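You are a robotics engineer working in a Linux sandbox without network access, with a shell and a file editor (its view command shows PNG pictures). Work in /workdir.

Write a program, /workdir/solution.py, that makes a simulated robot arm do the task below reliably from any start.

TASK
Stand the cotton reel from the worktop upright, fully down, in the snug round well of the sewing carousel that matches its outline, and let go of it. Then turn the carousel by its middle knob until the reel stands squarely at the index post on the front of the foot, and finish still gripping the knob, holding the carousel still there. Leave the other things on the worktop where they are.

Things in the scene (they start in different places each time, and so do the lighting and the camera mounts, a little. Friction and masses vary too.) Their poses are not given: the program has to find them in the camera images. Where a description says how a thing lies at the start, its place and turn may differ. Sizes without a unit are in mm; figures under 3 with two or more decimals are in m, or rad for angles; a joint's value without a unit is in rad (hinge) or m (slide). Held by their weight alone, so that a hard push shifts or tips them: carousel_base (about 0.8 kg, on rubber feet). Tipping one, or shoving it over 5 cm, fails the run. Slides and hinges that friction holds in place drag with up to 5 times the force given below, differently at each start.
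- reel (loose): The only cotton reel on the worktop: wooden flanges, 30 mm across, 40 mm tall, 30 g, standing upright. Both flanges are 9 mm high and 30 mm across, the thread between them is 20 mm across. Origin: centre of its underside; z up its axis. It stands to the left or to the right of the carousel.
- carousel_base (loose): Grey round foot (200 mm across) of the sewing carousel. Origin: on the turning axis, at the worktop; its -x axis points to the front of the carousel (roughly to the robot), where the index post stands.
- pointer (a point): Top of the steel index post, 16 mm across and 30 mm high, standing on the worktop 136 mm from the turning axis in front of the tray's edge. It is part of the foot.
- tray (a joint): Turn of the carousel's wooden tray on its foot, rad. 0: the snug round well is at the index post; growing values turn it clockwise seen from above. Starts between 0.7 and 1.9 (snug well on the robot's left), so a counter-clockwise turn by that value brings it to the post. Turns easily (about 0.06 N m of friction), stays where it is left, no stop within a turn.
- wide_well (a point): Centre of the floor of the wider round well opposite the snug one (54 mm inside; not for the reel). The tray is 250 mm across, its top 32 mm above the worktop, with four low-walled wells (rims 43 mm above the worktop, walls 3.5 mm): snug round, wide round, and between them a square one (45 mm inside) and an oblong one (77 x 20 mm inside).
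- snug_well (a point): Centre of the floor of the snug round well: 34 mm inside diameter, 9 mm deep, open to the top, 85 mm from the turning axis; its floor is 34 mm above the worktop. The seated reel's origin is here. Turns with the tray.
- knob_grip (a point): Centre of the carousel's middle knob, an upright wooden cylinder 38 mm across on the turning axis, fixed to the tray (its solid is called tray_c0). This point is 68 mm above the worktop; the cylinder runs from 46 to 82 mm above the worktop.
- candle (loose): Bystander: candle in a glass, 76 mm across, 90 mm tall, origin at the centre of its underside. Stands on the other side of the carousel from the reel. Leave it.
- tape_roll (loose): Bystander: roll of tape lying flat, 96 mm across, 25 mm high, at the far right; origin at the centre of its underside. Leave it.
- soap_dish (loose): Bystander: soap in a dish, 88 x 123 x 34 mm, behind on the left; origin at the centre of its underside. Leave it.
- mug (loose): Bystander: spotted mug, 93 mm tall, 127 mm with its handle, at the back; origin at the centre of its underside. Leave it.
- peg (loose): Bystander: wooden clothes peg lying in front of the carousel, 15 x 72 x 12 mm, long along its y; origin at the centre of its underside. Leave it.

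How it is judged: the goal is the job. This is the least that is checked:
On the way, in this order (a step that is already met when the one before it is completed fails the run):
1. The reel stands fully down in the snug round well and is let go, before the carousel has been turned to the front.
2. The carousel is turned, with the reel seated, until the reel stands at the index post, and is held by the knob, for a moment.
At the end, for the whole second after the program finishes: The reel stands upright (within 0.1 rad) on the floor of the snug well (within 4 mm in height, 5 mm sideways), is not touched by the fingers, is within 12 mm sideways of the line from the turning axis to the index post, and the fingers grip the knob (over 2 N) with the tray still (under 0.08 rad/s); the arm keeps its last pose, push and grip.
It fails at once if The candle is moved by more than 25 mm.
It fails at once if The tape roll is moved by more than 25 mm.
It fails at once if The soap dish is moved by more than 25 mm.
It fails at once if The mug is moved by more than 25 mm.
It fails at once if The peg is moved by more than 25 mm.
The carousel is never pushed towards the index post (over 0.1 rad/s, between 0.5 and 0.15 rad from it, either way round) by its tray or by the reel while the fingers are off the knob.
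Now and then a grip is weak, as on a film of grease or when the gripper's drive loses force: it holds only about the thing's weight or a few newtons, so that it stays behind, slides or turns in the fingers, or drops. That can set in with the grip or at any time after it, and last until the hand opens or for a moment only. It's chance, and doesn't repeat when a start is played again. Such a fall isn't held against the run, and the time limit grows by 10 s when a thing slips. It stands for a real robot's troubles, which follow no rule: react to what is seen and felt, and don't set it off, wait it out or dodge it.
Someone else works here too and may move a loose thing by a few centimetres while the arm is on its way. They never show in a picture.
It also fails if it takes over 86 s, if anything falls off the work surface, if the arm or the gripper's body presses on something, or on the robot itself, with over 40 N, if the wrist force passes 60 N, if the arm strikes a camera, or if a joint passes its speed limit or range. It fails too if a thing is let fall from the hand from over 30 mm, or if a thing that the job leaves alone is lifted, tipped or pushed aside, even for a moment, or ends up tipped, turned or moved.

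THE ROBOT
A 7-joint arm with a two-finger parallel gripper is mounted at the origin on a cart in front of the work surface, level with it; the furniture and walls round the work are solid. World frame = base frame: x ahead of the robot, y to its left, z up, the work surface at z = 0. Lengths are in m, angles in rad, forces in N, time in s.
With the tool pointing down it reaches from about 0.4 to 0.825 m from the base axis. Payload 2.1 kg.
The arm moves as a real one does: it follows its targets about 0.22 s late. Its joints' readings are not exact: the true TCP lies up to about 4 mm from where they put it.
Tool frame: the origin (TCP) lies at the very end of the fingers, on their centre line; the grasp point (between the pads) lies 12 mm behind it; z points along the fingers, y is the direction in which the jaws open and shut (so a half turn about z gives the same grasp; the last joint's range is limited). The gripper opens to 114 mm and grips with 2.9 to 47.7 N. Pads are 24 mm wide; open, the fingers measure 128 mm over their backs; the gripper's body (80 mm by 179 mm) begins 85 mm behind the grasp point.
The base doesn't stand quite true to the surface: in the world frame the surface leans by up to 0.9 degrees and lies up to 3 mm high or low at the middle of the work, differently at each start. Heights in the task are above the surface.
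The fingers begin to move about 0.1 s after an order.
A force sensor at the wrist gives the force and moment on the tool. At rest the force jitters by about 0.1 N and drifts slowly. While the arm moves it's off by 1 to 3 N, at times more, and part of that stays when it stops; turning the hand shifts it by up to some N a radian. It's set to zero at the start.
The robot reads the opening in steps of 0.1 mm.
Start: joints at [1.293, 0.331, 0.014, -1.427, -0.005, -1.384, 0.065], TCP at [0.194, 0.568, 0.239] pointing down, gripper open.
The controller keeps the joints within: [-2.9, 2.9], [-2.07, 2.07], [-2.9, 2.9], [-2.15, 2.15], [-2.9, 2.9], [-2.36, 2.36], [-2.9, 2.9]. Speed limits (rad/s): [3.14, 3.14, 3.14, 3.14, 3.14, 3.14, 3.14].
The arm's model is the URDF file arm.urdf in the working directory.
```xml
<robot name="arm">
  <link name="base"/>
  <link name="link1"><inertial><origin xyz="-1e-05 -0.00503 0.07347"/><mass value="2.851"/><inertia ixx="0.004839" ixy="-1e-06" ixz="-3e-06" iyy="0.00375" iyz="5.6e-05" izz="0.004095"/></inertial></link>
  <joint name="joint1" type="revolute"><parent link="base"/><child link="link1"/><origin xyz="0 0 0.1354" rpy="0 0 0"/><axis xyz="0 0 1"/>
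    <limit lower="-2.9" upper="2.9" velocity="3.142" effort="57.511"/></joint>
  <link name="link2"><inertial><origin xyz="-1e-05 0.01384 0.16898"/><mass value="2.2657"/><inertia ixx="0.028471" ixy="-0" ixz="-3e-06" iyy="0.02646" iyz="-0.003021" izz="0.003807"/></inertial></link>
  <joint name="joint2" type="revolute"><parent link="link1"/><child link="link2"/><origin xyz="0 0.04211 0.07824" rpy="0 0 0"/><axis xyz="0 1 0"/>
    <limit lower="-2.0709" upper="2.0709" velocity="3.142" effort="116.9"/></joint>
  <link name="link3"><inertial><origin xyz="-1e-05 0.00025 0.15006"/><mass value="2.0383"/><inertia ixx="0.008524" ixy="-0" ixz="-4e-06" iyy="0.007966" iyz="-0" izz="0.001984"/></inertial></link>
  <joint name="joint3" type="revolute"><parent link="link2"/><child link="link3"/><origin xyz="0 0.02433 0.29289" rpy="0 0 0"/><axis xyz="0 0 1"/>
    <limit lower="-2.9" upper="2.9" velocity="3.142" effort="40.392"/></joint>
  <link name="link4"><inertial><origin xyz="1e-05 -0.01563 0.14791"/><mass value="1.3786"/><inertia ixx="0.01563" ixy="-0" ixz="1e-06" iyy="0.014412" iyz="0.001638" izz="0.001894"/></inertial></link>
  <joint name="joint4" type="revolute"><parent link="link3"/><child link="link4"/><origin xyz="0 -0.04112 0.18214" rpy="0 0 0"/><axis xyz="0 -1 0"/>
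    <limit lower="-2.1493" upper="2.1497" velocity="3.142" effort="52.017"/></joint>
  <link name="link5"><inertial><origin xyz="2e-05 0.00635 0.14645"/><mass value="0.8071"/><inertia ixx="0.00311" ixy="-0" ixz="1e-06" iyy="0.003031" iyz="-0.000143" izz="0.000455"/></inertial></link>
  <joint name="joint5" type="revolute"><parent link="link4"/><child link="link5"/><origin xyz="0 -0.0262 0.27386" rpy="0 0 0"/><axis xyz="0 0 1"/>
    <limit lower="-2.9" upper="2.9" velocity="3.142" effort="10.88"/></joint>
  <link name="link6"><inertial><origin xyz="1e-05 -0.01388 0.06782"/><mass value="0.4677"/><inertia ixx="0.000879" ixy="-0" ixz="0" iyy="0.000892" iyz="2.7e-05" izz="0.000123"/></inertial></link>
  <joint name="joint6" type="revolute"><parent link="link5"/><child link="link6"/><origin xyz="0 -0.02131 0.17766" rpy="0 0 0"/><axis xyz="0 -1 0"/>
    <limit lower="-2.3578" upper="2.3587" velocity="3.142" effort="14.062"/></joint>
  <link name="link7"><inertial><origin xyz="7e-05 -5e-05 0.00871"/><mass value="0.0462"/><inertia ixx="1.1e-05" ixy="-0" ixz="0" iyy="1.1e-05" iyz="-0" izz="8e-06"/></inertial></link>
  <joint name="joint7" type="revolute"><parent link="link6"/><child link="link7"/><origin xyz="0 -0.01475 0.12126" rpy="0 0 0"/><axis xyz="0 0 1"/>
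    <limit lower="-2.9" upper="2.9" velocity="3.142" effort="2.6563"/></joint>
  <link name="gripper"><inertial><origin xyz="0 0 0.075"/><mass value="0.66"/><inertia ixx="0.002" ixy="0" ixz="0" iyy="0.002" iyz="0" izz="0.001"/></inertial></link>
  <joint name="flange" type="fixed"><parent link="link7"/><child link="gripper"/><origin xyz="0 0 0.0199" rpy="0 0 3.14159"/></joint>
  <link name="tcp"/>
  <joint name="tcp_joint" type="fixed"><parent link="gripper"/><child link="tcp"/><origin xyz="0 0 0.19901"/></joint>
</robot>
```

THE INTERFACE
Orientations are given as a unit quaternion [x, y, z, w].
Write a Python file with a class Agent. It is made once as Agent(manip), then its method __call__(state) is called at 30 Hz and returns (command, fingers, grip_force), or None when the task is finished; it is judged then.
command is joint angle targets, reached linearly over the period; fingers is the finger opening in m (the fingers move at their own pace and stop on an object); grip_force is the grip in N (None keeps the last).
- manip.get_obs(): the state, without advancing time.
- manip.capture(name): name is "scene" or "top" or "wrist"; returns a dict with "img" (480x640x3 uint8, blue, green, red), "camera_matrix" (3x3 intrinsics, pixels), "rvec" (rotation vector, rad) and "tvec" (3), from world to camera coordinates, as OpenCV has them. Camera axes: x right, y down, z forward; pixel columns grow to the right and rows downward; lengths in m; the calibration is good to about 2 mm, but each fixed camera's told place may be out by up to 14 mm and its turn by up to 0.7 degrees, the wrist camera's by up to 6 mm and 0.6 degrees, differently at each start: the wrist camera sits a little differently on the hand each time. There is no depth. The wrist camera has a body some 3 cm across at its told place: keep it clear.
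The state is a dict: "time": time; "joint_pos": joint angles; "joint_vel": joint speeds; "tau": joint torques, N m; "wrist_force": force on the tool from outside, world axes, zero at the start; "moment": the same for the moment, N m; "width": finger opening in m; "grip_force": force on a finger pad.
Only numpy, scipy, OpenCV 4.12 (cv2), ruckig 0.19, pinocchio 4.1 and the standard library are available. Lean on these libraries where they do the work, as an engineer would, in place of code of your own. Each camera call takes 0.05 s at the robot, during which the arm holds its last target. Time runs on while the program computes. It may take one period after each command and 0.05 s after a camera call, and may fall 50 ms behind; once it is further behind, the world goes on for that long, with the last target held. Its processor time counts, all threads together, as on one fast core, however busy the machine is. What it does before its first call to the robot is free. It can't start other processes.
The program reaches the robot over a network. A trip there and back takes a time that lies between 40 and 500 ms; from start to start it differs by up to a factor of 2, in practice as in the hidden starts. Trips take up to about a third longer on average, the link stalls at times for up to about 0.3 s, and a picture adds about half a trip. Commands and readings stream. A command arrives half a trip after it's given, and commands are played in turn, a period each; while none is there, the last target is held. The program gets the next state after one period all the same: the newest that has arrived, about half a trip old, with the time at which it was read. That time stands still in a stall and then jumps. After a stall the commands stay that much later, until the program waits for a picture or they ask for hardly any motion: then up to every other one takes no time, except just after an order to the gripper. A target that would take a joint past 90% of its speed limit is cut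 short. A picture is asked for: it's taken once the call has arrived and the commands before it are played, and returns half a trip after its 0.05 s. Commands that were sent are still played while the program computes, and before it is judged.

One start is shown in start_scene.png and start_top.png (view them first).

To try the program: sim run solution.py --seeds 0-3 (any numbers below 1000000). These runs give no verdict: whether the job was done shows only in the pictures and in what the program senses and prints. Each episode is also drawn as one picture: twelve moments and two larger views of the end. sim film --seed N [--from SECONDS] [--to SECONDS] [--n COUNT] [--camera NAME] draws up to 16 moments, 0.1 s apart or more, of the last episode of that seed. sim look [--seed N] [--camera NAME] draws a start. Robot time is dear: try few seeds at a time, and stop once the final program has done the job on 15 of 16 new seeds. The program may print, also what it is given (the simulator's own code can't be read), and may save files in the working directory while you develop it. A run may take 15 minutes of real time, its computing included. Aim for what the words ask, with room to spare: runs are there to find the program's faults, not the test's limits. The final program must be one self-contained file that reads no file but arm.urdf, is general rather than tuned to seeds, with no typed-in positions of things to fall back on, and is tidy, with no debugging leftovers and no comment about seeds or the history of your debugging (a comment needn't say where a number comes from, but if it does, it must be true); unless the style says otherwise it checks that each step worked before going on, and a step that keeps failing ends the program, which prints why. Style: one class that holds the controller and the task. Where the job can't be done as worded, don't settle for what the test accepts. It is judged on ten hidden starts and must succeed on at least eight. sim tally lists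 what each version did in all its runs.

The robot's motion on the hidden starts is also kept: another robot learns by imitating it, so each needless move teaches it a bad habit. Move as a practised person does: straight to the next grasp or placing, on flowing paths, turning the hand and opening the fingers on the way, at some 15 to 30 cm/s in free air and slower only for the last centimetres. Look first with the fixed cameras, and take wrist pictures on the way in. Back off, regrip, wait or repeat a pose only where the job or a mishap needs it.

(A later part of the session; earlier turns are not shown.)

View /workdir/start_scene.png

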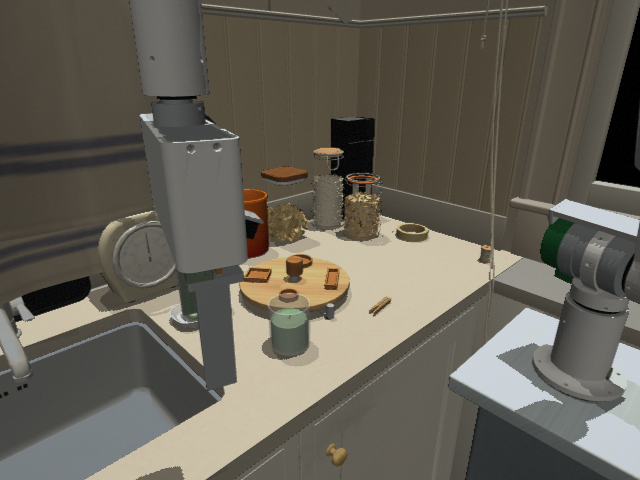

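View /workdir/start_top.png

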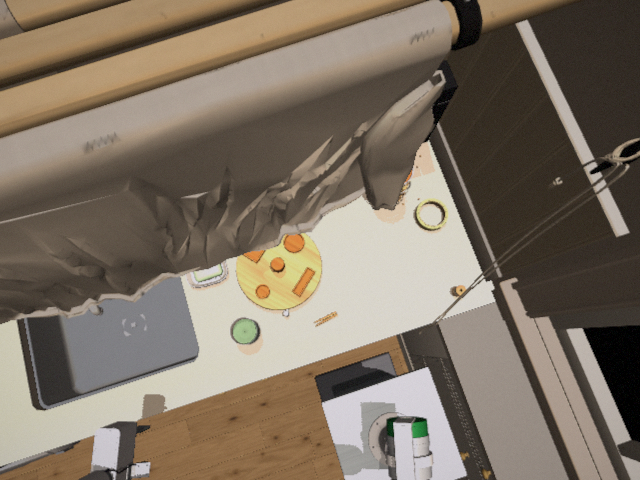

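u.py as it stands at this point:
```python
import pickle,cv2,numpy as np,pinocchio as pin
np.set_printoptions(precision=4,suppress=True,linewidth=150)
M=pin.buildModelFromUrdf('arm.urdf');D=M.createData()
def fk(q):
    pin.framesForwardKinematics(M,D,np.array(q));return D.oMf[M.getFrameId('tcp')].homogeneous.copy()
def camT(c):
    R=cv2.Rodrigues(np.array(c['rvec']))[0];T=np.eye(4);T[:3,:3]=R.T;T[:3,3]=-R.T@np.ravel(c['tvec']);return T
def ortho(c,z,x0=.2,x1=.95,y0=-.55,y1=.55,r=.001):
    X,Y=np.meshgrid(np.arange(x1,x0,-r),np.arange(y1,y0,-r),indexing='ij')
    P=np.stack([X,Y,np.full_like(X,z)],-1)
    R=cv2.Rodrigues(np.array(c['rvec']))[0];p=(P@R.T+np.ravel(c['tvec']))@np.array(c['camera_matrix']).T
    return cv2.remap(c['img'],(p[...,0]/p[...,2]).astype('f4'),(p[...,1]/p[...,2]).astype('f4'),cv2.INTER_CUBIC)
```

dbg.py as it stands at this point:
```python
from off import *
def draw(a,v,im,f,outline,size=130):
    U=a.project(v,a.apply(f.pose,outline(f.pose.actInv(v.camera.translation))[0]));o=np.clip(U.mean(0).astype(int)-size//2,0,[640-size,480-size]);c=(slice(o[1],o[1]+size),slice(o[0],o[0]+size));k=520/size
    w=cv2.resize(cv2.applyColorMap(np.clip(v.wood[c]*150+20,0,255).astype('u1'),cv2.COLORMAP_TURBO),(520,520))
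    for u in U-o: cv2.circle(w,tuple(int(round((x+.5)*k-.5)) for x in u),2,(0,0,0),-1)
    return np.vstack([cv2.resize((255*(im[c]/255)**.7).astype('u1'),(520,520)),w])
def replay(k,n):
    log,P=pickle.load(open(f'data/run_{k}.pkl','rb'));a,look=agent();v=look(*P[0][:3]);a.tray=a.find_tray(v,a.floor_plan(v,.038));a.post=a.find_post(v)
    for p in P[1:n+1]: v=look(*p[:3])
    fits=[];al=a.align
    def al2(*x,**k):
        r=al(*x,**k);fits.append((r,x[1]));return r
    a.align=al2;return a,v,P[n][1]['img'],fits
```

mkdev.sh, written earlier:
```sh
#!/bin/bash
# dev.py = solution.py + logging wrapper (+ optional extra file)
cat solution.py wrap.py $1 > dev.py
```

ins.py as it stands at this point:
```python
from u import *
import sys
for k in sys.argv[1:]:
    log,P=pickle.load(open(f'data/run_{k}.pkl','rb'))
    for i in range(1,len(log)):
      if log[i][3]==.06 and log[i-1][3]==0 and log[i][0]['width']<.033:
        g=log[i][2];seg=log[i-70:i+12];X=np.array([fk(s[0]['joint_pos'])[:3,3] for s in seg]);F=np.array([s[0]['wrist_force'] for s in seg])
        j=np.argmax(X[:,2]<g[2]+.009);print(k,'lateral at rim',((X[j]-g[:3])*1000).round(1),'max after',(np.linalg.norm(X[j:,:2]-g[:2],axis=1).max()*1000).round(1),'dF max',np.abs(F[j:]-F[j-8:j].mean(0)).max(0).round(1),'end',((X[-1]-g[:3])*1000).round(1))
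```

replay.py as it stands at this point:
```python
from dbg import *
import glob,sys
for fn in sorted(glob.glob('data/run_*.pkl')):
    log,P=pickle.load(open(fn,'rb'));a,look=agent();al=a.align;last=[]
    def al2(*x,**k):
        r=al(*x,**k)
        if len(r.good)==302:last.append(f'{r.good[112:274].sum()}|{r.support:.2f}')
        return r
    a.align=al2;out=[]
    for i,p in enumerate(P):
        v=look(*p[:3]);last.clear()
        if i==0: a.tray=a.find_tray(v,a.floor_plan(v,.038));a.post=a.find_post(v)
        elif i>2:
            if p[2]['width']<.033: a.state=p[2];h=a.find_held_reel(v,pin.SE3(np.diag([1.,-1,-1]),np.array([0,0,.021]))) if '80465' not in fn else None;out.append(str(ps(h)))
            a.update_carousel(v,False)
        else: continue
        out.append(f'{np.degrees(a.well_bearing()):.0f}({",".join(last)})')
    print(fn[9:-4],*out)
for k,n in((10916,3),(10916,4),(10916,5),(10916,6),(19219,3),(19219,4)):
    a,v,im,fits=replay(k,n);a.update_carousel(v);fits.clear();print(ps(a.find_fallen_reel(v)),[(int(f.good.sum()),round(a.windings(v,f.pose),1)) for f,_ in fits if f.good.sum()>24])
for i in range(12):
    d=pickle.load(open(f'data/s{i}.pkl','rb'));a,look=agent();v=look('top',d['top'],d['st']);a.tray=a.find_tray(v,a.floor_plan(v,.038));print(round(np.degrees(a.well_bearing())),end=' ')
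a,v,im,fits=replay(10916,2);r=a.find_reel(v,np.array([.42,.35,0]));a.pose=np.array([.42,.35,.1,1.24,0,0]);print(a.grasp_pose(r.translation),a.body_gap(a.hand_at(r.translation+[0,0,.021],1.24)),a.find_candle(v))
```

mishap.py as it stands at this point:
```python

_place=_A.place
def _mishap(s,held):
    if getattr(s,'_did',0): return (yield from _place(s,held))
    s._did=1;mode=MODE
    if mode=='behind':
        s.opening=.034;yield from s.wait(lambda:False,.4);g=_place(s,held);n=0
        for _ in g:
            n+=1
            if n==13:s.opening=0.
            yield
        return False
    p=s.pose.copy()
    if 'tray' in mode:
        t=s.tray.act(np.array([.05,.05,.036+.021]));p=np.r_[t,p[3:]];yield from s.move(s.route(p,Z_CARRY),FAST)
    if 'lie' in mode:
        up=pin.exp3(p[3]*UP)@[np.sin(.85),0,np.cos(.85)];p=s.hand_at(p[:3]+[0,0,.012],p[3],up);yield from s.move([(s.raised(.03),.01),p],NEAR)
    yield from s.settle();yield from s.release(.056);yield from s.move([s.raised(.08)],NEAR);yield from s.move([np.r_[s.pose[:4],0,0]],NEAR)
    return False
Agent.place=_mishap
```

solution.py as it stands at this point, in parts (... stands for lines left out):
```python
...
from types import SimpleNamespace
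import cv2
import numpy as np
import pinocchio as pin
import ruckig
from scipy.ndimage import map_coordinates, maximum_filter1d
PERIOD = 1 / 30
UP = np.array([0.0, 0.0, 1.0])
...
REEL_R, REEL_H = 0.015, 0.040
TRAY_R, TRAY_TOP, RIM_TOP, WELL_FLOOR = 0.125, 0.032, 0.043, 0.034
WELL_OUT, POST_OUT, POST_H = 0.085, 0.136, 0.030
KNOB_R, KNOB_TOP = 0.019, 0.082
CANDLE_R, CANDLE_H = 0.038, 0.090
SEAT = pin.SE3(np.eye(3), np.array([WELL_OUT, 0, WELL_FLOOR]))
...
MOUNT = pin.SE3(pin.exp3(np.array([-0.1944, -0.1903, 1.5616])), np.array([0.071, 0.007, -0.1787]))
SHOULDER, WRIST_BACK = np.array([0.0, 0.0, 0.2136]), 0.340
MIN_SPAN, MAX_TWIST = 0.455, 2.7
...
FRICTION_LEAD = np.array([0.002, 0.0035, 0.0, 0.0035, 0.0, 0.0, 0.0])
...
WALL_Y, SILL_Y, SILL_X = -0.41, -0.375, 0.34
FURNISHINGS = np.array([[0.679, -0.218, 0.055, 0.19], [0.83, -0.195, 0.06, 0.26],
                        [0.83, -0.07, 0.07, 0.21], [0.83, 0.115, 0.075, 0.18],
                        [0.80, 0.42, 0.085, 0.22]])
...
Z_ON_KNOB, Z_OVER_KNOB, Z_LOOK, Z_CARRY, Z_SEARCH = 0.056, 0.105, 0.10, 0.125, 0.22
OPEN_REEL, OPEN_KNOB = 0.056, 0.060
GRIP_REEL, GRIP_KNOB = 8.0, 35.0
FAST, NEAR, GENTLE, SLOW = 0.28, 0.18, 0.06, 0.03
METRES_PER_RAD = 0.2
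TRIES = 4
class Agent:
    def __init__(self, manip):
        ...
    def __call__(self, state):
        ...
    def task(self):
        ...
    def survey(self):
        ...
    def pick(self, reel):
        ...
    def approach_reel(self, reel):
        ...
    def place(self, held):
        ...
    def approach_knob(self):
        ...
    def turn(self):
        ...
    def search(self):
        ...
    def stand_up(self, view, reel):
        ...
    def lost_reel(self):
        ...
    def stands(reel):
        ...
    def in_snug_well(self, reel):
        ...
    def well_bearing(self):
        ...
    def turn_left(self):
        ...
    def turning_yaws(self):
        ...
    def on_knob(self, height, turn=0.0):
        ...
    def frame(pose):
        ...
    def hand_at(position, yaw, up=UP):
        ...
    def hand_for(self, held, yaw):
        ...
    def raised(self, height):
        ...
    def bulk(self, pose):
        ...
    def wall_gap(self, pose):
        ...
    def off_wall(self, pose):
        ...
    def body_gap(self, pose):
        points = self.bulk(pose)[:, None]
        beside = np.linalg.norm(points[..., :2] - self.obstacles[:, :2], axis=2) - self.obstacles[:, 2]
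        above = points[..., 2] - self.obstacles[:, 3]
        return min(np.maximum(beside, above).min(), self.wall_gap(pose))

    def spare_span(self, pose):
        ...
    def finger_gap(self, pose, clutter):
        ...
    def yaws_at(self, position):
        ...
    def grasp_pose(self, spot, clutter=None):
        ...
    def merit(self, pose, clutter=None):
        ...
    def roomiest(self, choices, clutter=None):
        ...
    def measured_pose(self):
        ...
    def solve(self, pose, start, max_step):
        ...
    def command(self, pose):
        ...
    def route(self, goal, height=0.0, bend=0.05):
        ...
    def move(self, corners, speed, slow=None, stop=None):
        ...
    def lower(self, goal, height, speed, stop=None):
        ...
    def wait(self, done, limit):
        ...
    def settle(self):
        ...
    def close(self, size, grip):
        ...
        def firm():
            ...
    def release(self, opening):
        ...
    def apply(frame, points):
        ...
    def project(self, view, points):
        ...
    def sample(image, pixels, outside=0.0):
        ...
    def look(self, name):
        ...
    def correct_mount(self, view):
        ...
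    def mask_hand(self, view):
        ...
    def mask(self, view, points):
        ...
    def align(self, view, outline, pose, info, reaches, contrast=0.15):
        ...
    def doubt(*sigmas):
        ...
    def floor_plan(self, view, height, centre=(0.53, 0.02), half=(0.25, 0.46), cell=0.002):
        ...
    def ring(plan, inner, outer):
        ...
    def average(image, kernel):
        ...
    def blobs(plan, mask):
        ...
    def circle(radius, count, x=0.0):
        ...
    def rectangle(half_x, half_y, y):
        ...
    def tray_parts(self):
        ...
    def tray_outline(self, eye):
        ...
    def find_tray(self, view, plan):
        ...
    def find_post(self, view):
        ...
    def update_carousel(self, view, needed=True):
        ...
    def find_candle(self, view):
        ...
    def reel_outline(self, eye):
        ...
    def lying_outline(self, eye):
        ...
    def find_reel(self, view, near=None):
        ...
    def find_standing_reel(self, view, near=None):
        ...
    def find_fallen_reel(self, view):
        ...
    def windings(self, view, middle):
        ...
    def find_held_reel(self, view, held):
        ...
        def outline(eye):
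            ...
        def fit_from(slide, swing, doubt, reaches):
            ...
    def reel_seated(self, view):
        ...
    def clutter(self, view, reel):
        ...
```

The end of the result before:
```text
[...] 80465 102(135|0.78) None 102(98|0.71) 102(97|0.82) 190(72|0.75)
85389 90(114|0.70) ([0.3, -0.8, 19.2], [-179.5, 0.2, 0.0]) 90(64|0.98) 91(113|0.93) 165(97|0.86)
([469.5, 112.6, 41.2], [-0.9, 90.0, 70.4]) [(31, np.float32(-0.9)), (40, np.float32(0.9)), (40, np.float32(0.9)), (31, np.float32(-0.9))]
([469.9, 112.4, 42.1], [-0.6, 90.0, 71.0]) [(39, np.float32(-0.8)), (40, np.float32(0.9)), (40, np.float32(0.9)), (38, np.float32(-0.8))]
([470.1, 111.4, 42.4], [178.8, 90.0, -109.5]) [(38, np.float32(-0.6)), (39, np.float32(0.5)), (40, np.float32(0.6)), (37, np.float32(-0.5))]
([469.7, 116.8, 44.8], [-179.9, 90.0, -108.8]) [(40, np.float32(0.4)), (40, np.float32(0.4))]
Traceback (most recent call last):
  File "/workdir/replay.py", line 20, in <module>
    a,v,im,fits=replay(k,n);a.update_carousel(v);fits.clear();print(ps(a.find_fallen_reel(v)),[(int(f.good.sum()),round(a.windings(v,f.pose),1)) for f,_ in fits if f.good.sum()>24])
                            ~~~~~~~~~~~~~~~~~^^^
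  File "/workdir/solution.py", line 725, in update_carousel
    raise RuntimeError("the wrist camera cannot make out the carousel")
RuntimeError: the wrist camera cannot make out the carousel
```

```bash
cd /workdir; sed -i 's/np.maximum(beside, above).min()/np.maximum(beside, 2 * above).min()/' solution.py; sed -i 's/a.update_carousel(v);fits/a.update_carousel(v,False);fits/' replay.py; python3 replay.py | tail -3
cat > lift.py <<'E'
from u import *
import sys
for k in sys.argv[1:]:
    log,P=pickle.load(open(f'data/run_{k}.pkl','rb'))
    for i in range(1,len(log)-45):
      if log[i][0]['grip_force']>3>=log[i-1][0]['grip_force'] and log[i][0]['width']<.033:
        seg=log[i:i+45];X=np.array([fk(s[0]['joint_pos'])[:3,3] for s in seg])-log[i][2][:3];low=X[:,2]<.012
        print(k,'lift wobble',(np.linalg.norm(X[low,:2],axis=1).max()*1000).round(1),'press',max(s[0]['wrist_force'][2] for s in seg[:20]).round(1),'width',round(seg[5][0]['width']*1e3,1),round(seg[-1][0]['width']*1e3,1))
E
sed -i 's/    if .tray. in mode:/    if "tray" in mode:\n        yield from s.move(s.route(np.r_[s.tray.translation[:2]+[-.03,.06],Z_CARRY,p[3:]]),FAST);s.update_carousel(s.look("wrist"))/; s/np.array(\[.05,.05,.036+.021\])/np.array([.062,.052,.034+.021])/' mishap.py
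F='find_post\|cpu [0-9][0-9]ms'
for c in "tray 11" "traylie 5"; do set -- $c; ./mkdev.sh mishap.py; echo "MODE='$1'" >> dev.py; sim run dev.py --seeds $2 | grep -v "$F"; done; python3 lift.py 10916 26956 53626 $(ls -t data | head -1 | tr -dc 0-9)
```

```text
([517.8, 239.6, 11.1], [-179.8, 90.0, -114.4]) [(29, np.float32(0.2)), (42, np.float32(0.4)), (44, np.float32(0.4))]
([517.9, 239.1, 9.8], [-180.0, 90.0, -114.6]) [(35, np.float32(-0.0)), (46, np.float32(0.0)), (48, np.float32(-0.0))]
64 137 82 137 81 127 67 109 91 102 90 111 [0.4269 0.3571 0.0113 1.24   0.     0.    ] 0.19527316436654818 [[np.float64(0.3406279069767442), np.float64(0.3297286821705426), 0.057999999999999996, 0.09], [np.float64(0.5787272727272728), np.float64(0.36301712779973655), 0.057999999999999996, 0.09]]
seed 11: ran (22.09 s, 0.59 s of it while the program computed)
  peaks (forces smoothed over 0.04 s; joint_speed as a share of its limit): {'wrist_N': 1.97, 'joint_speed': 0.2}
  printed:
        find_tray ([529.3, 85.4, -0.0], [0.0, 0.0, 111.0])
        grasp_pose ([71.0, 0.0, 0.0], 48)
      t=0.00 cpu 117ms
        fits 84/86 87/112 260/302
        find_reel ([427.0, 357.1, -9.4], [-0.0, -0.3, 0.0])
        grasp_pose ([71.0, 0.0, 0.0], 29)
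        fits 80/90 107/111
        find_tray ([546.8, 86.9, -4.5], [-0.0, 0.1, 110.8])
        fits 80/90 71/71 209/220
    Looking for the reel.
        find_tray ([546.6, 87.7, -4.2], [-0.1, 0.0, 110.8])
        find_reel None
        fits 78/90 98/98 277/285 13/65 9/66 0/49 3/52 4/49 6/50 4/47 5/38
        find_tray ([546.8, 87.6, -3.9], [-0.1, 0.1, 110.8])
        find_reel None
      t=12.62 cpu 162ms
        fits 79/90 104/104 293/293 15/69 15/73 0/47 5/66 6/59 6/52 8/47 2/34
        find_tray ([546.9, 86.4, -4.8], [-0.1, 0.2, 110.8])
        find_reel None
        fits 82/90 105/105 293/295 14/68
        find_tray None
        find_reel None
      t=16.35 cpu 119ms
        fits 76/90 38/38 58/58 45/70 9/76 13/116 8/63 8/61 2/64 0/68 2/68 8/57
        find_tray None
        find_reel None
    Stopped: the reel is nowhere to be seen
      t=19.79 cpu 114ms
    log 10916 end 19.7917 grip 0.0 F [ 0.6 -0.  -0.1]
        fits 87/90 32/32 54/55 36/52 10/77 18/116 6/72 6/72 22/72 22/72 16/72 6/72
seed 11 drawn, picture: /workdir/pics/film_29_11.png
1 run
seed 5: ran (42.08 s, 0.41 s of it while the program computed)
  peaks (forces smoothed over 0.04 s; joint_speed as a share of its limit): {'wrist_N': 6.39, 'joint_speed': 0.65}
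  printed:
        find_tray ([547.0, 58.0, -0.0], [0.0, -0.0, 127.0])
        grasp_pose ([71.0, 0.0, 0.0], 193)
      t=0.00 cpu 101ms
        fits 75/85 85/112 266/302
        find_reel ([424.1, 409.1, 1.4], [0.6, -0.1, -0.0])
        grasp_pose ([71.0, 0.0, 0.0], 193)
        fits 85/90 104/108
        find_tray ([550.6, 61.9, 0.0], [-0.5, -1.0, 127.6])
        fits 80/90 66/66 180/192 180/192
    Looking for the reel.
        find_tray ([551.2, 61.9, -0.2], [-0.6, -0.9, 127.7])
        find_reel ([470.0, 62.9, 48.0], [-0.1, 90.0, 96.4])
        grasp_pose ([71.0, 0.0, 0.0], 160)
      t=13.79 cpu 192ms
        fits 74/90 101/103 272/276 12/116 11/116 1/72 6/72 6/72 8/72 6/72 6/71 13/111
        find_reel ([470.0, 62.7, 48.0], [0.4, 90.0, 97.2])
    The reel lies on its side; standing it up.
      t=14.98 cpu 110ms
        fits 76/90 8/103 31/72 32/72 10/72 40/72 40/72 34/72
        grasp_pose ([97.0, 0.0, 0.0], 200)
        find_reel ([425.5, 414.1, 2.0], [0.7, 0.1, 0.0])
        grasp_pose ([97.0, 0.0, 0.0], 198)
        fits 81/90 102/106
        find_held_reel ([1.2, -0.1, 18.2], [-179.8, 1.0, 0.0])
        find_tray ([550.0, 61.9, -0.4], [-0.4, -1.0, 127.7])
        fits 79/90 73/121 57/65 121/144
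        find_tray ([550.4, 61.9, -0.8], [-0.6, -0.8, 127.6])
        reel_seated True
        fits 84/90 76/77 207/225 42/106
        find_tray ([549.4, 61.6, -0.9], [-1.0, -0.6, 171.6])
        reel_seated True
    Done: the well is 0.2 mm off the line to the post.
    log 56 end 39.9333 grip 35.0 F [ 0.  -1.2  3.4]
        fits 80/90 72/74 177/202 54/112
seed 5 drawn, picture: /workdir/pics/film_30_5.png
1 run
10916 lift wobble 1.7 press 2.0 width 27.0 27.0
26956 lift wobble 3.8 press 1.5 width 27.4 7.2
26956 lift wobble 5.5 press 2.2 width 27.4 26.1
53626 lift wobble 5.7 press 1.6 width 27.8 27.8
56 lift wobble 1.6 press 0.4 width 28.2 26.2
56 lift wobble 1.9 press -0.6 width 27.5 27.5
56 lift wobble 1.6 press 1.8 width 27.5 27.5
```

```bash
cd /workdir; python3 ins.py 56 2>/dev/null; python3 -c "
from dbg import *
O=[]
for n in (4,5,6):
  a,v,im,fits=replay(10916,n);a.update_carousel(v);fits.clear();a.find_fallen_reel(v)
  g=pin.SE3(np.eye(3),a.tray.act(np.array([.062,.052,.032])));f=a.align(v,a.reel_outline,g,a.doubt(.003,.003,.001,.01,.01,1e-4),(4,2));print(ps(g),ps(f.pose),f.good.sum(),v.camera.translation);O.append(draw(a,v,im,f,a.reel_outline,120))
  for f,_ in fits[:-1]:
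    if len(f.good)!=72:print('  ',f.good.sum(),ps(f.pose))
cv2.imwrite('m.png',np.hstack(O))"
```

View /workdir/m.png

```text
56 lateral at rim [-2.1 -1.8  9. ] max after 2.8 dF max [1.1 1.5 6.6] end [-1.3 -0.8  0.4]
([476.0, 127.2, 27.6], [0.0, -0.0, 0.0]) ([478.4, 128.9, 27.6], [0.1, -0.3, -0.0]) 41 [0.5076 0.1961 0.3091]
   9 ([385.4, 34.1, -4.3], [-0.0, -0.0, 0.0])
([476.2, 127.1, 28.0], [0.0, -0.0, 0.0]) ([478.7, 129.0, 28.0], [0.6, -0.4, -0.0]) 34 [0.5078 0.1957 0.3969]
   15 ([382.6, 33.6, -4.0], [-0.1, 0.0, -0.0])
([476.2, 126.0, 27.0], [0.0, -0.0, 0.0]) ([476.2, 126.0, 27.0], [0.0, -0.0, 0.0]) 0 [0.4987 0.1581 0.4023]
```

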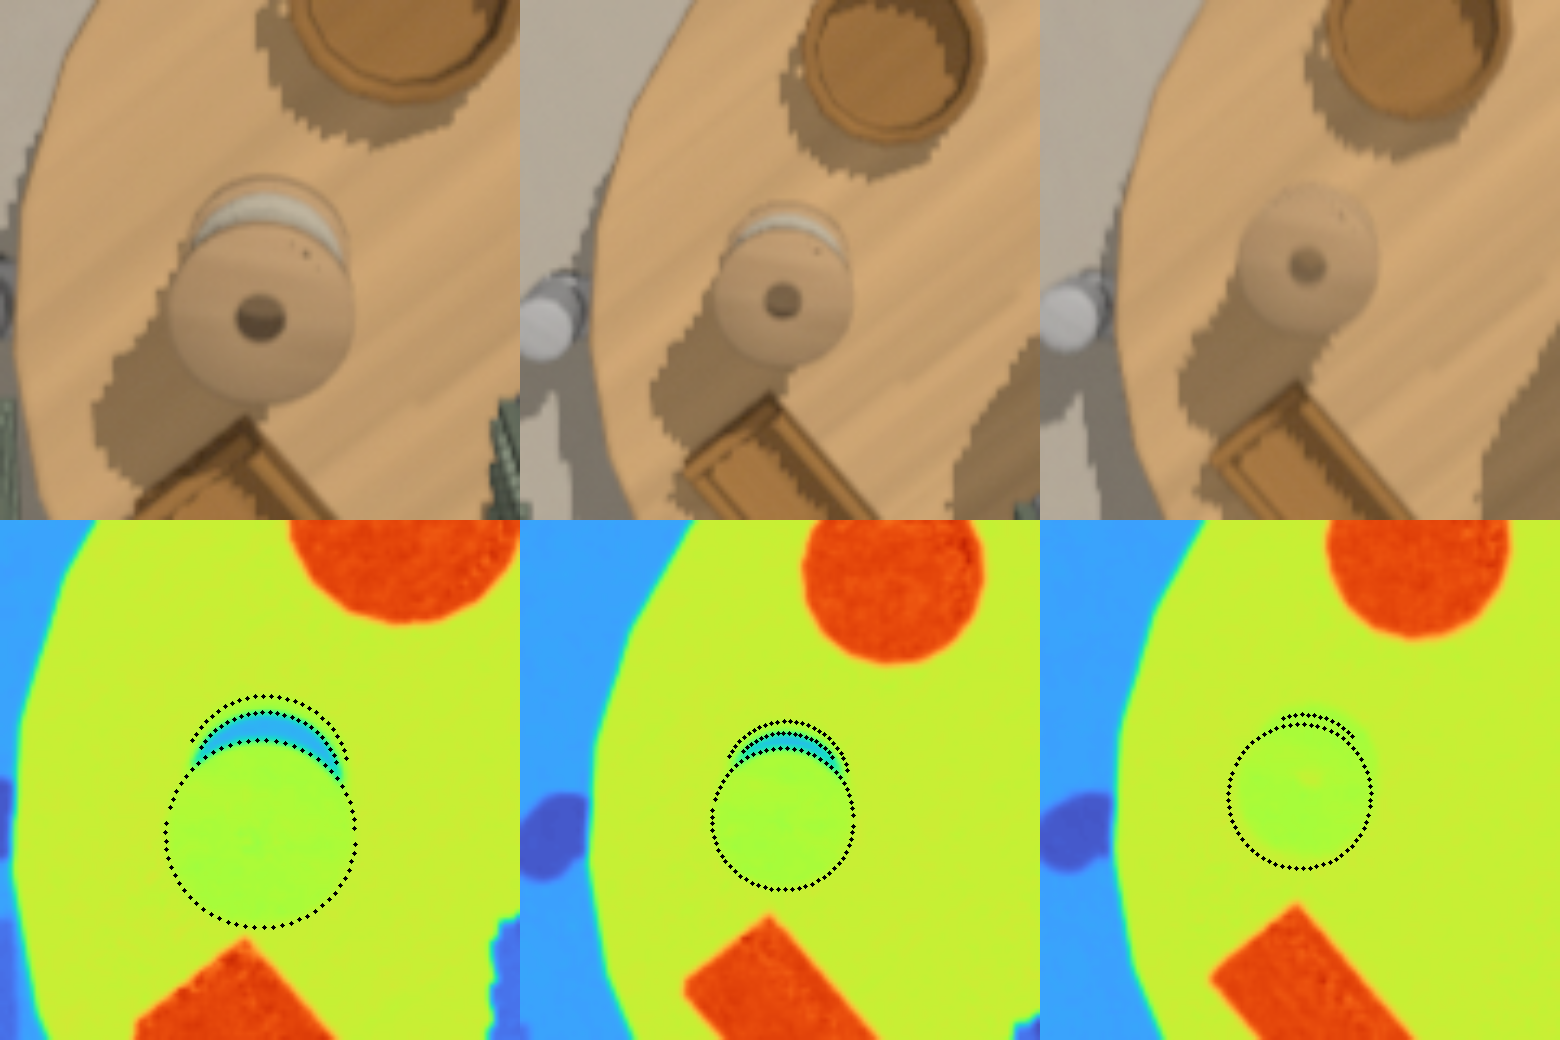

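```bash
cd /workdir; python3 -c "
from u import *
np.set_printoptions(precision=1)
log,P=pickle.load(open('data/run_56.pkl','rb'));i=[i for i in range(1,len(log)) if log[i][3]==.06 and log[i-1][3]==0 and log[i][0]['width']<.033][0];g=log[i]
for st,q,p,o in log[i-75:i+10:2]: print(round(st['time'],2),(q-g[1])[[0,1,3,5]]*1000,(st['joint_pos']-g[1])[[0,1,3,5]]*1000,(p-g[2])[:3]*1000,(fk(st['joint_pos'])[:3,3]-g[2][:3])*1000,st['tau'][[0,1,3]],st['wrist_force'])
"
```

```text
30.94 [ 273.7  -46.4  120.4 -165.9] [ 471.    79.7  234.1 -146.9] [-31.  124.3  71.6] [-69.8 280.4  44.1] [ -2.7 -25.   10.5] [-0.7  0.4  0. ]
30.98 [ 246.5  -53.   111.1 -163.5] [ 466.    69.9  233.9 -157.2] [-26.3 106.3  71.6] [-69.3 276.2  49.8] [ -3.3 -24.9   8.6] [-0.9 -0.1  0.1]
31.01 [ 218.6  -58.4  103.5 -161.5] [ 459.9   60.2  233.7 -167. ] [-21.7  88.2  71.6] [-67.9 271.   55.5] [ -3.2 -24.7   6.5] [-1.1 -0.1  0.9]
31.15 [ 189.8  -62.6   97.5 -159.9] [ 423.1   23.1  212.1 -180.7] [-17.   70.2  71.6] [-58.1 239.1  68.8] [ -1.7 -23.3   7.1] [ 0.1 -0.1  0.9]
31.21 [ 160.3  -65.5   93.2 -158.9] [ 405.    10.3  198.9 -180.9] [-12.3  52.1  71.6] [-54.2 224.1  70.8] [ -1.7 -23.    7.2] [-0.4 -1.1 -0.4]
31.27 [ 130.3  -66.1   89.2 -155.8] [ 383.1   -2.9  183.3 -180.6] [-7.7 34.3 70.5] [-50.1 206.2  72.2] [ -1.6 -22.7   7.3] [-0.6 -1.  -0.6]
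31.34 [ 102.2  -61.6   82.4 -144.9] [ 360.1  -14.9  168.2 -177.8] [-3.6 18.4 65.7] [-45.6 188.4  72.9] [ -1.6 -22.4   7.4] [ 0.7 -0.4  0.1]
31.34 [  80.8  -52.3   71.8 -125.3] [ 360.1  -14.9  168.2 -177.8] [-0.8  7.5 56.8] [-45.6 188.4  72.9] [ -1.6 -22.4   7.4] [ 0.7 -0.4  0.1]
31.41 [  68.1  -41.6   60.3 -103.1] [ 336.   -25.6  154.  -174.6] [ 0.5  2.6 46.7] [-41.  170.4  73.3] [ -1.6 -22.1   7.3] [ 0.3  0.1 -0.8]
31.54 [ 61.2 -33.1  50.9 -85.2] [ 285.3  -43.8  129.4 -168.6] [ 0.8  1.2 38.5] [-31.7 134.4  73.6] [ -1.6 -21.5   7.4] [-0.7 -0.9  0.4]
31.61 [ 56.7 -27.9  44.8 -73.8] [ 258.6  -51.   119.3 -166. ] [ 0.8  1.1 33.4] [-27.1 116.4  73.7] [ -1.6 -21.2   7.4] [-0.5 -0.5 -0.3]
31.65 [ 52.8 -26.2  41.9 -68.9] [ 241.6  -55.   113.8 -164.6] [ 0.8  1.1 31.2] [-24.2 105.1  73.7] [ -1.6 -21.    7.3] [ 0.1 -1.3 -1.2]
31.73 [ 49.3 -26.5  40.7 -67.8] [ 206.5  -61.5  104.7 -162.2] [ 0.8  1.1 30.7] [-18.4  82.6  73.7] [ -1.6 -20.3   7.3] [ 0.5 -0.  -0. ]
31.79 [ 45.9 -27.3  40.  -67.8] [ 181.4  -63.7   99.6 -160.2] [ 0.8  1.1 30.7] [-14.3  66.8  73. ] [ -1.5 -19.6   7. ] [-0.2 -0.4 -0.4]
32.5 [ 43.5 -28.1  38.3 -67.3] [ 49.7 -30.2  39.  -69.6] [ 0.5  0.6 30.4] [-0.3  1.3 32. ] [ -1.4 -13.1   6.9] [-0.1 -0.4 -0.3]
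32.58 [ 41.  -27.   35.3 -63.7] [ 49.5 -30.1  38.5 -68.6] [ 0.2  0.2 28.7] [-0.4  1.9 31.6] [ -1.8 -13.1   6.9] [-0.1 -0.2 -0.2]
32.65 [ 37.9 -25.5  32.5 -59.4] [ 48.5 -30.   38.2 -68.2] [ 0.1  0.1 26.7] [-0.3  1.2 31.5] [ -1.4 -13.    6.9] [-0.3 -0.4 -0.3]
32.71 [ 34.8 -23.8  29.8 -55. ] [ 47.9 -30.   38.  -68. ] [ 0.   0.  24.7] [-0.2  0.9 31.4] [ -1.6 -13.1   6.9] [-0.3 -0.3 -0.4]
32.77 [ 31.7 -22.1  27.2 -50.5] [ 47.3 -29.9  37.9 -67.9] [ 0.   0.  22.7] [-0.2  0.5 31.3] [ -1.5 -13.1   6.9] [-0.2 -0.5 -0.5]
32.83 [ 28.7 -20.3  24.7 -46.1] [ 46.8 -29.9  37.8 -67.9] [ 0.   0.  20.7] [-0.1  0.3 31.3] [ -1.5 -13.    6.9] [-0.2 -0.5 -0.6]
32.92 [ 25.7 -18.4  22.2 -41.6] [ 45.7 -29.9  37.6 -67.8] [ 0.   0.  18.7] [-0.1 -0.  31.2] [ -1.5 -13.7   6.8] [-0.1 -0.3 -0.5]
32.98 [ 22.9 -16.6  19.7 -37.1] [ 44.5 -29.9  37.  -67.6] [ 0.   0.  16.7] [-0.3 -0.3 30.9] [ -1.6 -12.4   6.8] [-0.1 -0.2  0. ]
33.05 [ 20.1 -14.6  17.3 -32.7] [ 42.7 -28.5  35.7 -66.3] [ 0.   0.  14.7] [-0.5 -0.7 29.7] [ -1.5 -12.8   6.8] [-0.2 -0.3 -0.5]
33.12 [ 17.4 -12.7  14.9 -28.2] [ 40.6 -26.4  33.5 -64. ] [ 0.   0.  12.7] [-1.  -1.  27.7] [ -1.6 -13.1   6.8] [-0.1 -0.4 -0.4]
33.16 [ 14.8 -10.7  12.5 -23.8] [ 39.  -25.1  32.  -62.3] [ 0.   0.  10.7] [-1.3 -1.2 26.4] [ -1.5 -13.1   6.9] [ 0.  -0.2 -0.5]
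33.18 [ 12.3  -8.7  10.2 -19.3] [ 38.  -24.3  31.1 -61.2] [0.  0.  8.7] [-1.4 -1.3 25.6] [ -1.5 -13.1   6.8] [-0.  -0.3 -0.4]
33.31 [  9.9  -6.6   7.9 -14.9] [ 32.7 -20.6  26.4 -54.2] [0.  0.  6.7] [-1.8 -1.7 21.8] [ -1.5 -13.2   6.8] [-0.  -0.2 -0.3]
33.39 [  7.5  -4.5   5.6 -10.4] [ 29.  -18.3  23.3 -48.8] [0.  0.  4.7] [-1.9 -1.8 19.3] [ -1.5 -13.2   6.7] [-0.5 -0.5 -0.2]
33.45 [ 5.2 -2.4  3.4 -6. ] [ 26.5 -16.7  21.1 -45.2] [0.  0.  2.7] [-2.  -1.8 17.5] [ -1.5 -13.2   6.7] [-0.5 -0.4 -0.2]
33.52 [ 3.  -0.4  1.3 -1.8] [ 23.6 -14.8  18.6 -40.9] [0.  0.  0.8] [-2.  -1.8 15.5] [ -1.5 -13.3   6.7] [-0.4 -0.4 -0.3]
33.58 [ 1.   0.2  0.2 -0.1] [ 20.9 -13.   16.2 -36.8] [0. 0. 0.] [-2.1 -1.9 13.6] [ -1.5 -13.3   6.7] [-0.3 -0.4 -0.2]
33.64 [0. 0. 0. 0.] [ 18.6 -11.4  14.2 -33. ] [0. 0. 0.] [-2.1 -1.9 11.9] [ -1.5 -13.3   6.6] [-0.2 -0.3 -0.2]
33.71 [0. 0. 0. 0.] [ 16.   -9.4  11.8 -28.8] [0. 0. 0.] [-2.1 -1.9  9.9] [ -1.5 -13.4   6.6] [ 0.  -0.5 -0.3]
33.77 [0. 0. 0. 0.] [ 13.5  -7.8  10.2 -23.7] [0. 0. 0.] [-1.5 -1.5  8.4] [ -1.8 -12.2   5.5] [ 0.5 -0.1  1.9]
33.86 [0. 0. 0. 0.] [ 10.4  -5.1   6.9 -18.8] [0. 0. 0.] [-2.  -1.6  5.6] [ -1.7 -13.5   6.6] [-0.3 -0.1 -0.3]
33.89 [0. 0. 0. 0.] [  9.2  -4.    5.6 -16.4] [0. 0. 0.] [-2.  -1.6  4.6] [ -1.7 -13.4   6.3] [-0.1 -0.1 -0.3]
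33.94 [0. 0. 0. 0.] [  7.4  -2.4   3.9 -13.1] [0. 0. 0.] [-2.1 -1.6  3.1] [ -1.7 -13.4   6.3] [ 0.1 -0.1  0. ]
33.94 [0. 0. 0. 0.] [  7.4  -2.4   3.9 -13.1] [0. 0. 0.] [-2.1 -1.6  3.1] [ -1.7 -13.4   6.3] [ 0.1 -0.1  0. ]
34.1 [0. 0. 0. 0.] [ 2.5 -0.1  0.9 -6. ] [0. 0. 0.] [-1.6 -1.   0.5] [ -2.  -13.    5.2] [-0.7  1.   4. ]
34.17 [0. 0. 0. 0.] [ 1.4 -0.1  0.9 -6.4] [0. 0. 0.] [-1.6 -1.   0.5] [ -2.  -13.1   5. ] [-0.6  0.5  4.4]
34.18 [0. 0. 0. 0.] [ 1.2 -0.1  0.9 -6.5] [0. 0. 0.] [-1.6 -0.9  0.5] [ -2.  -13.1   5. ] [-0.4  0.4  4.4]
34.25 [0. 0. 0. 0.] [ 0.7 -0.1  1.  -6.7] [0. 0. 0.] [-1.6 -0.9  0.5] [ -1.8 -13.1   4.9] [-0.3  0.3  4.8]
34.38 [0. 0. 0. 0.] [ 0.2 -0.2  0.8 -5.9] [0. 0. 0.] [-1.4 -0.8  0.4] [ -1.8 -13.1   5. ] [-1.3 -0.   6.2]
```

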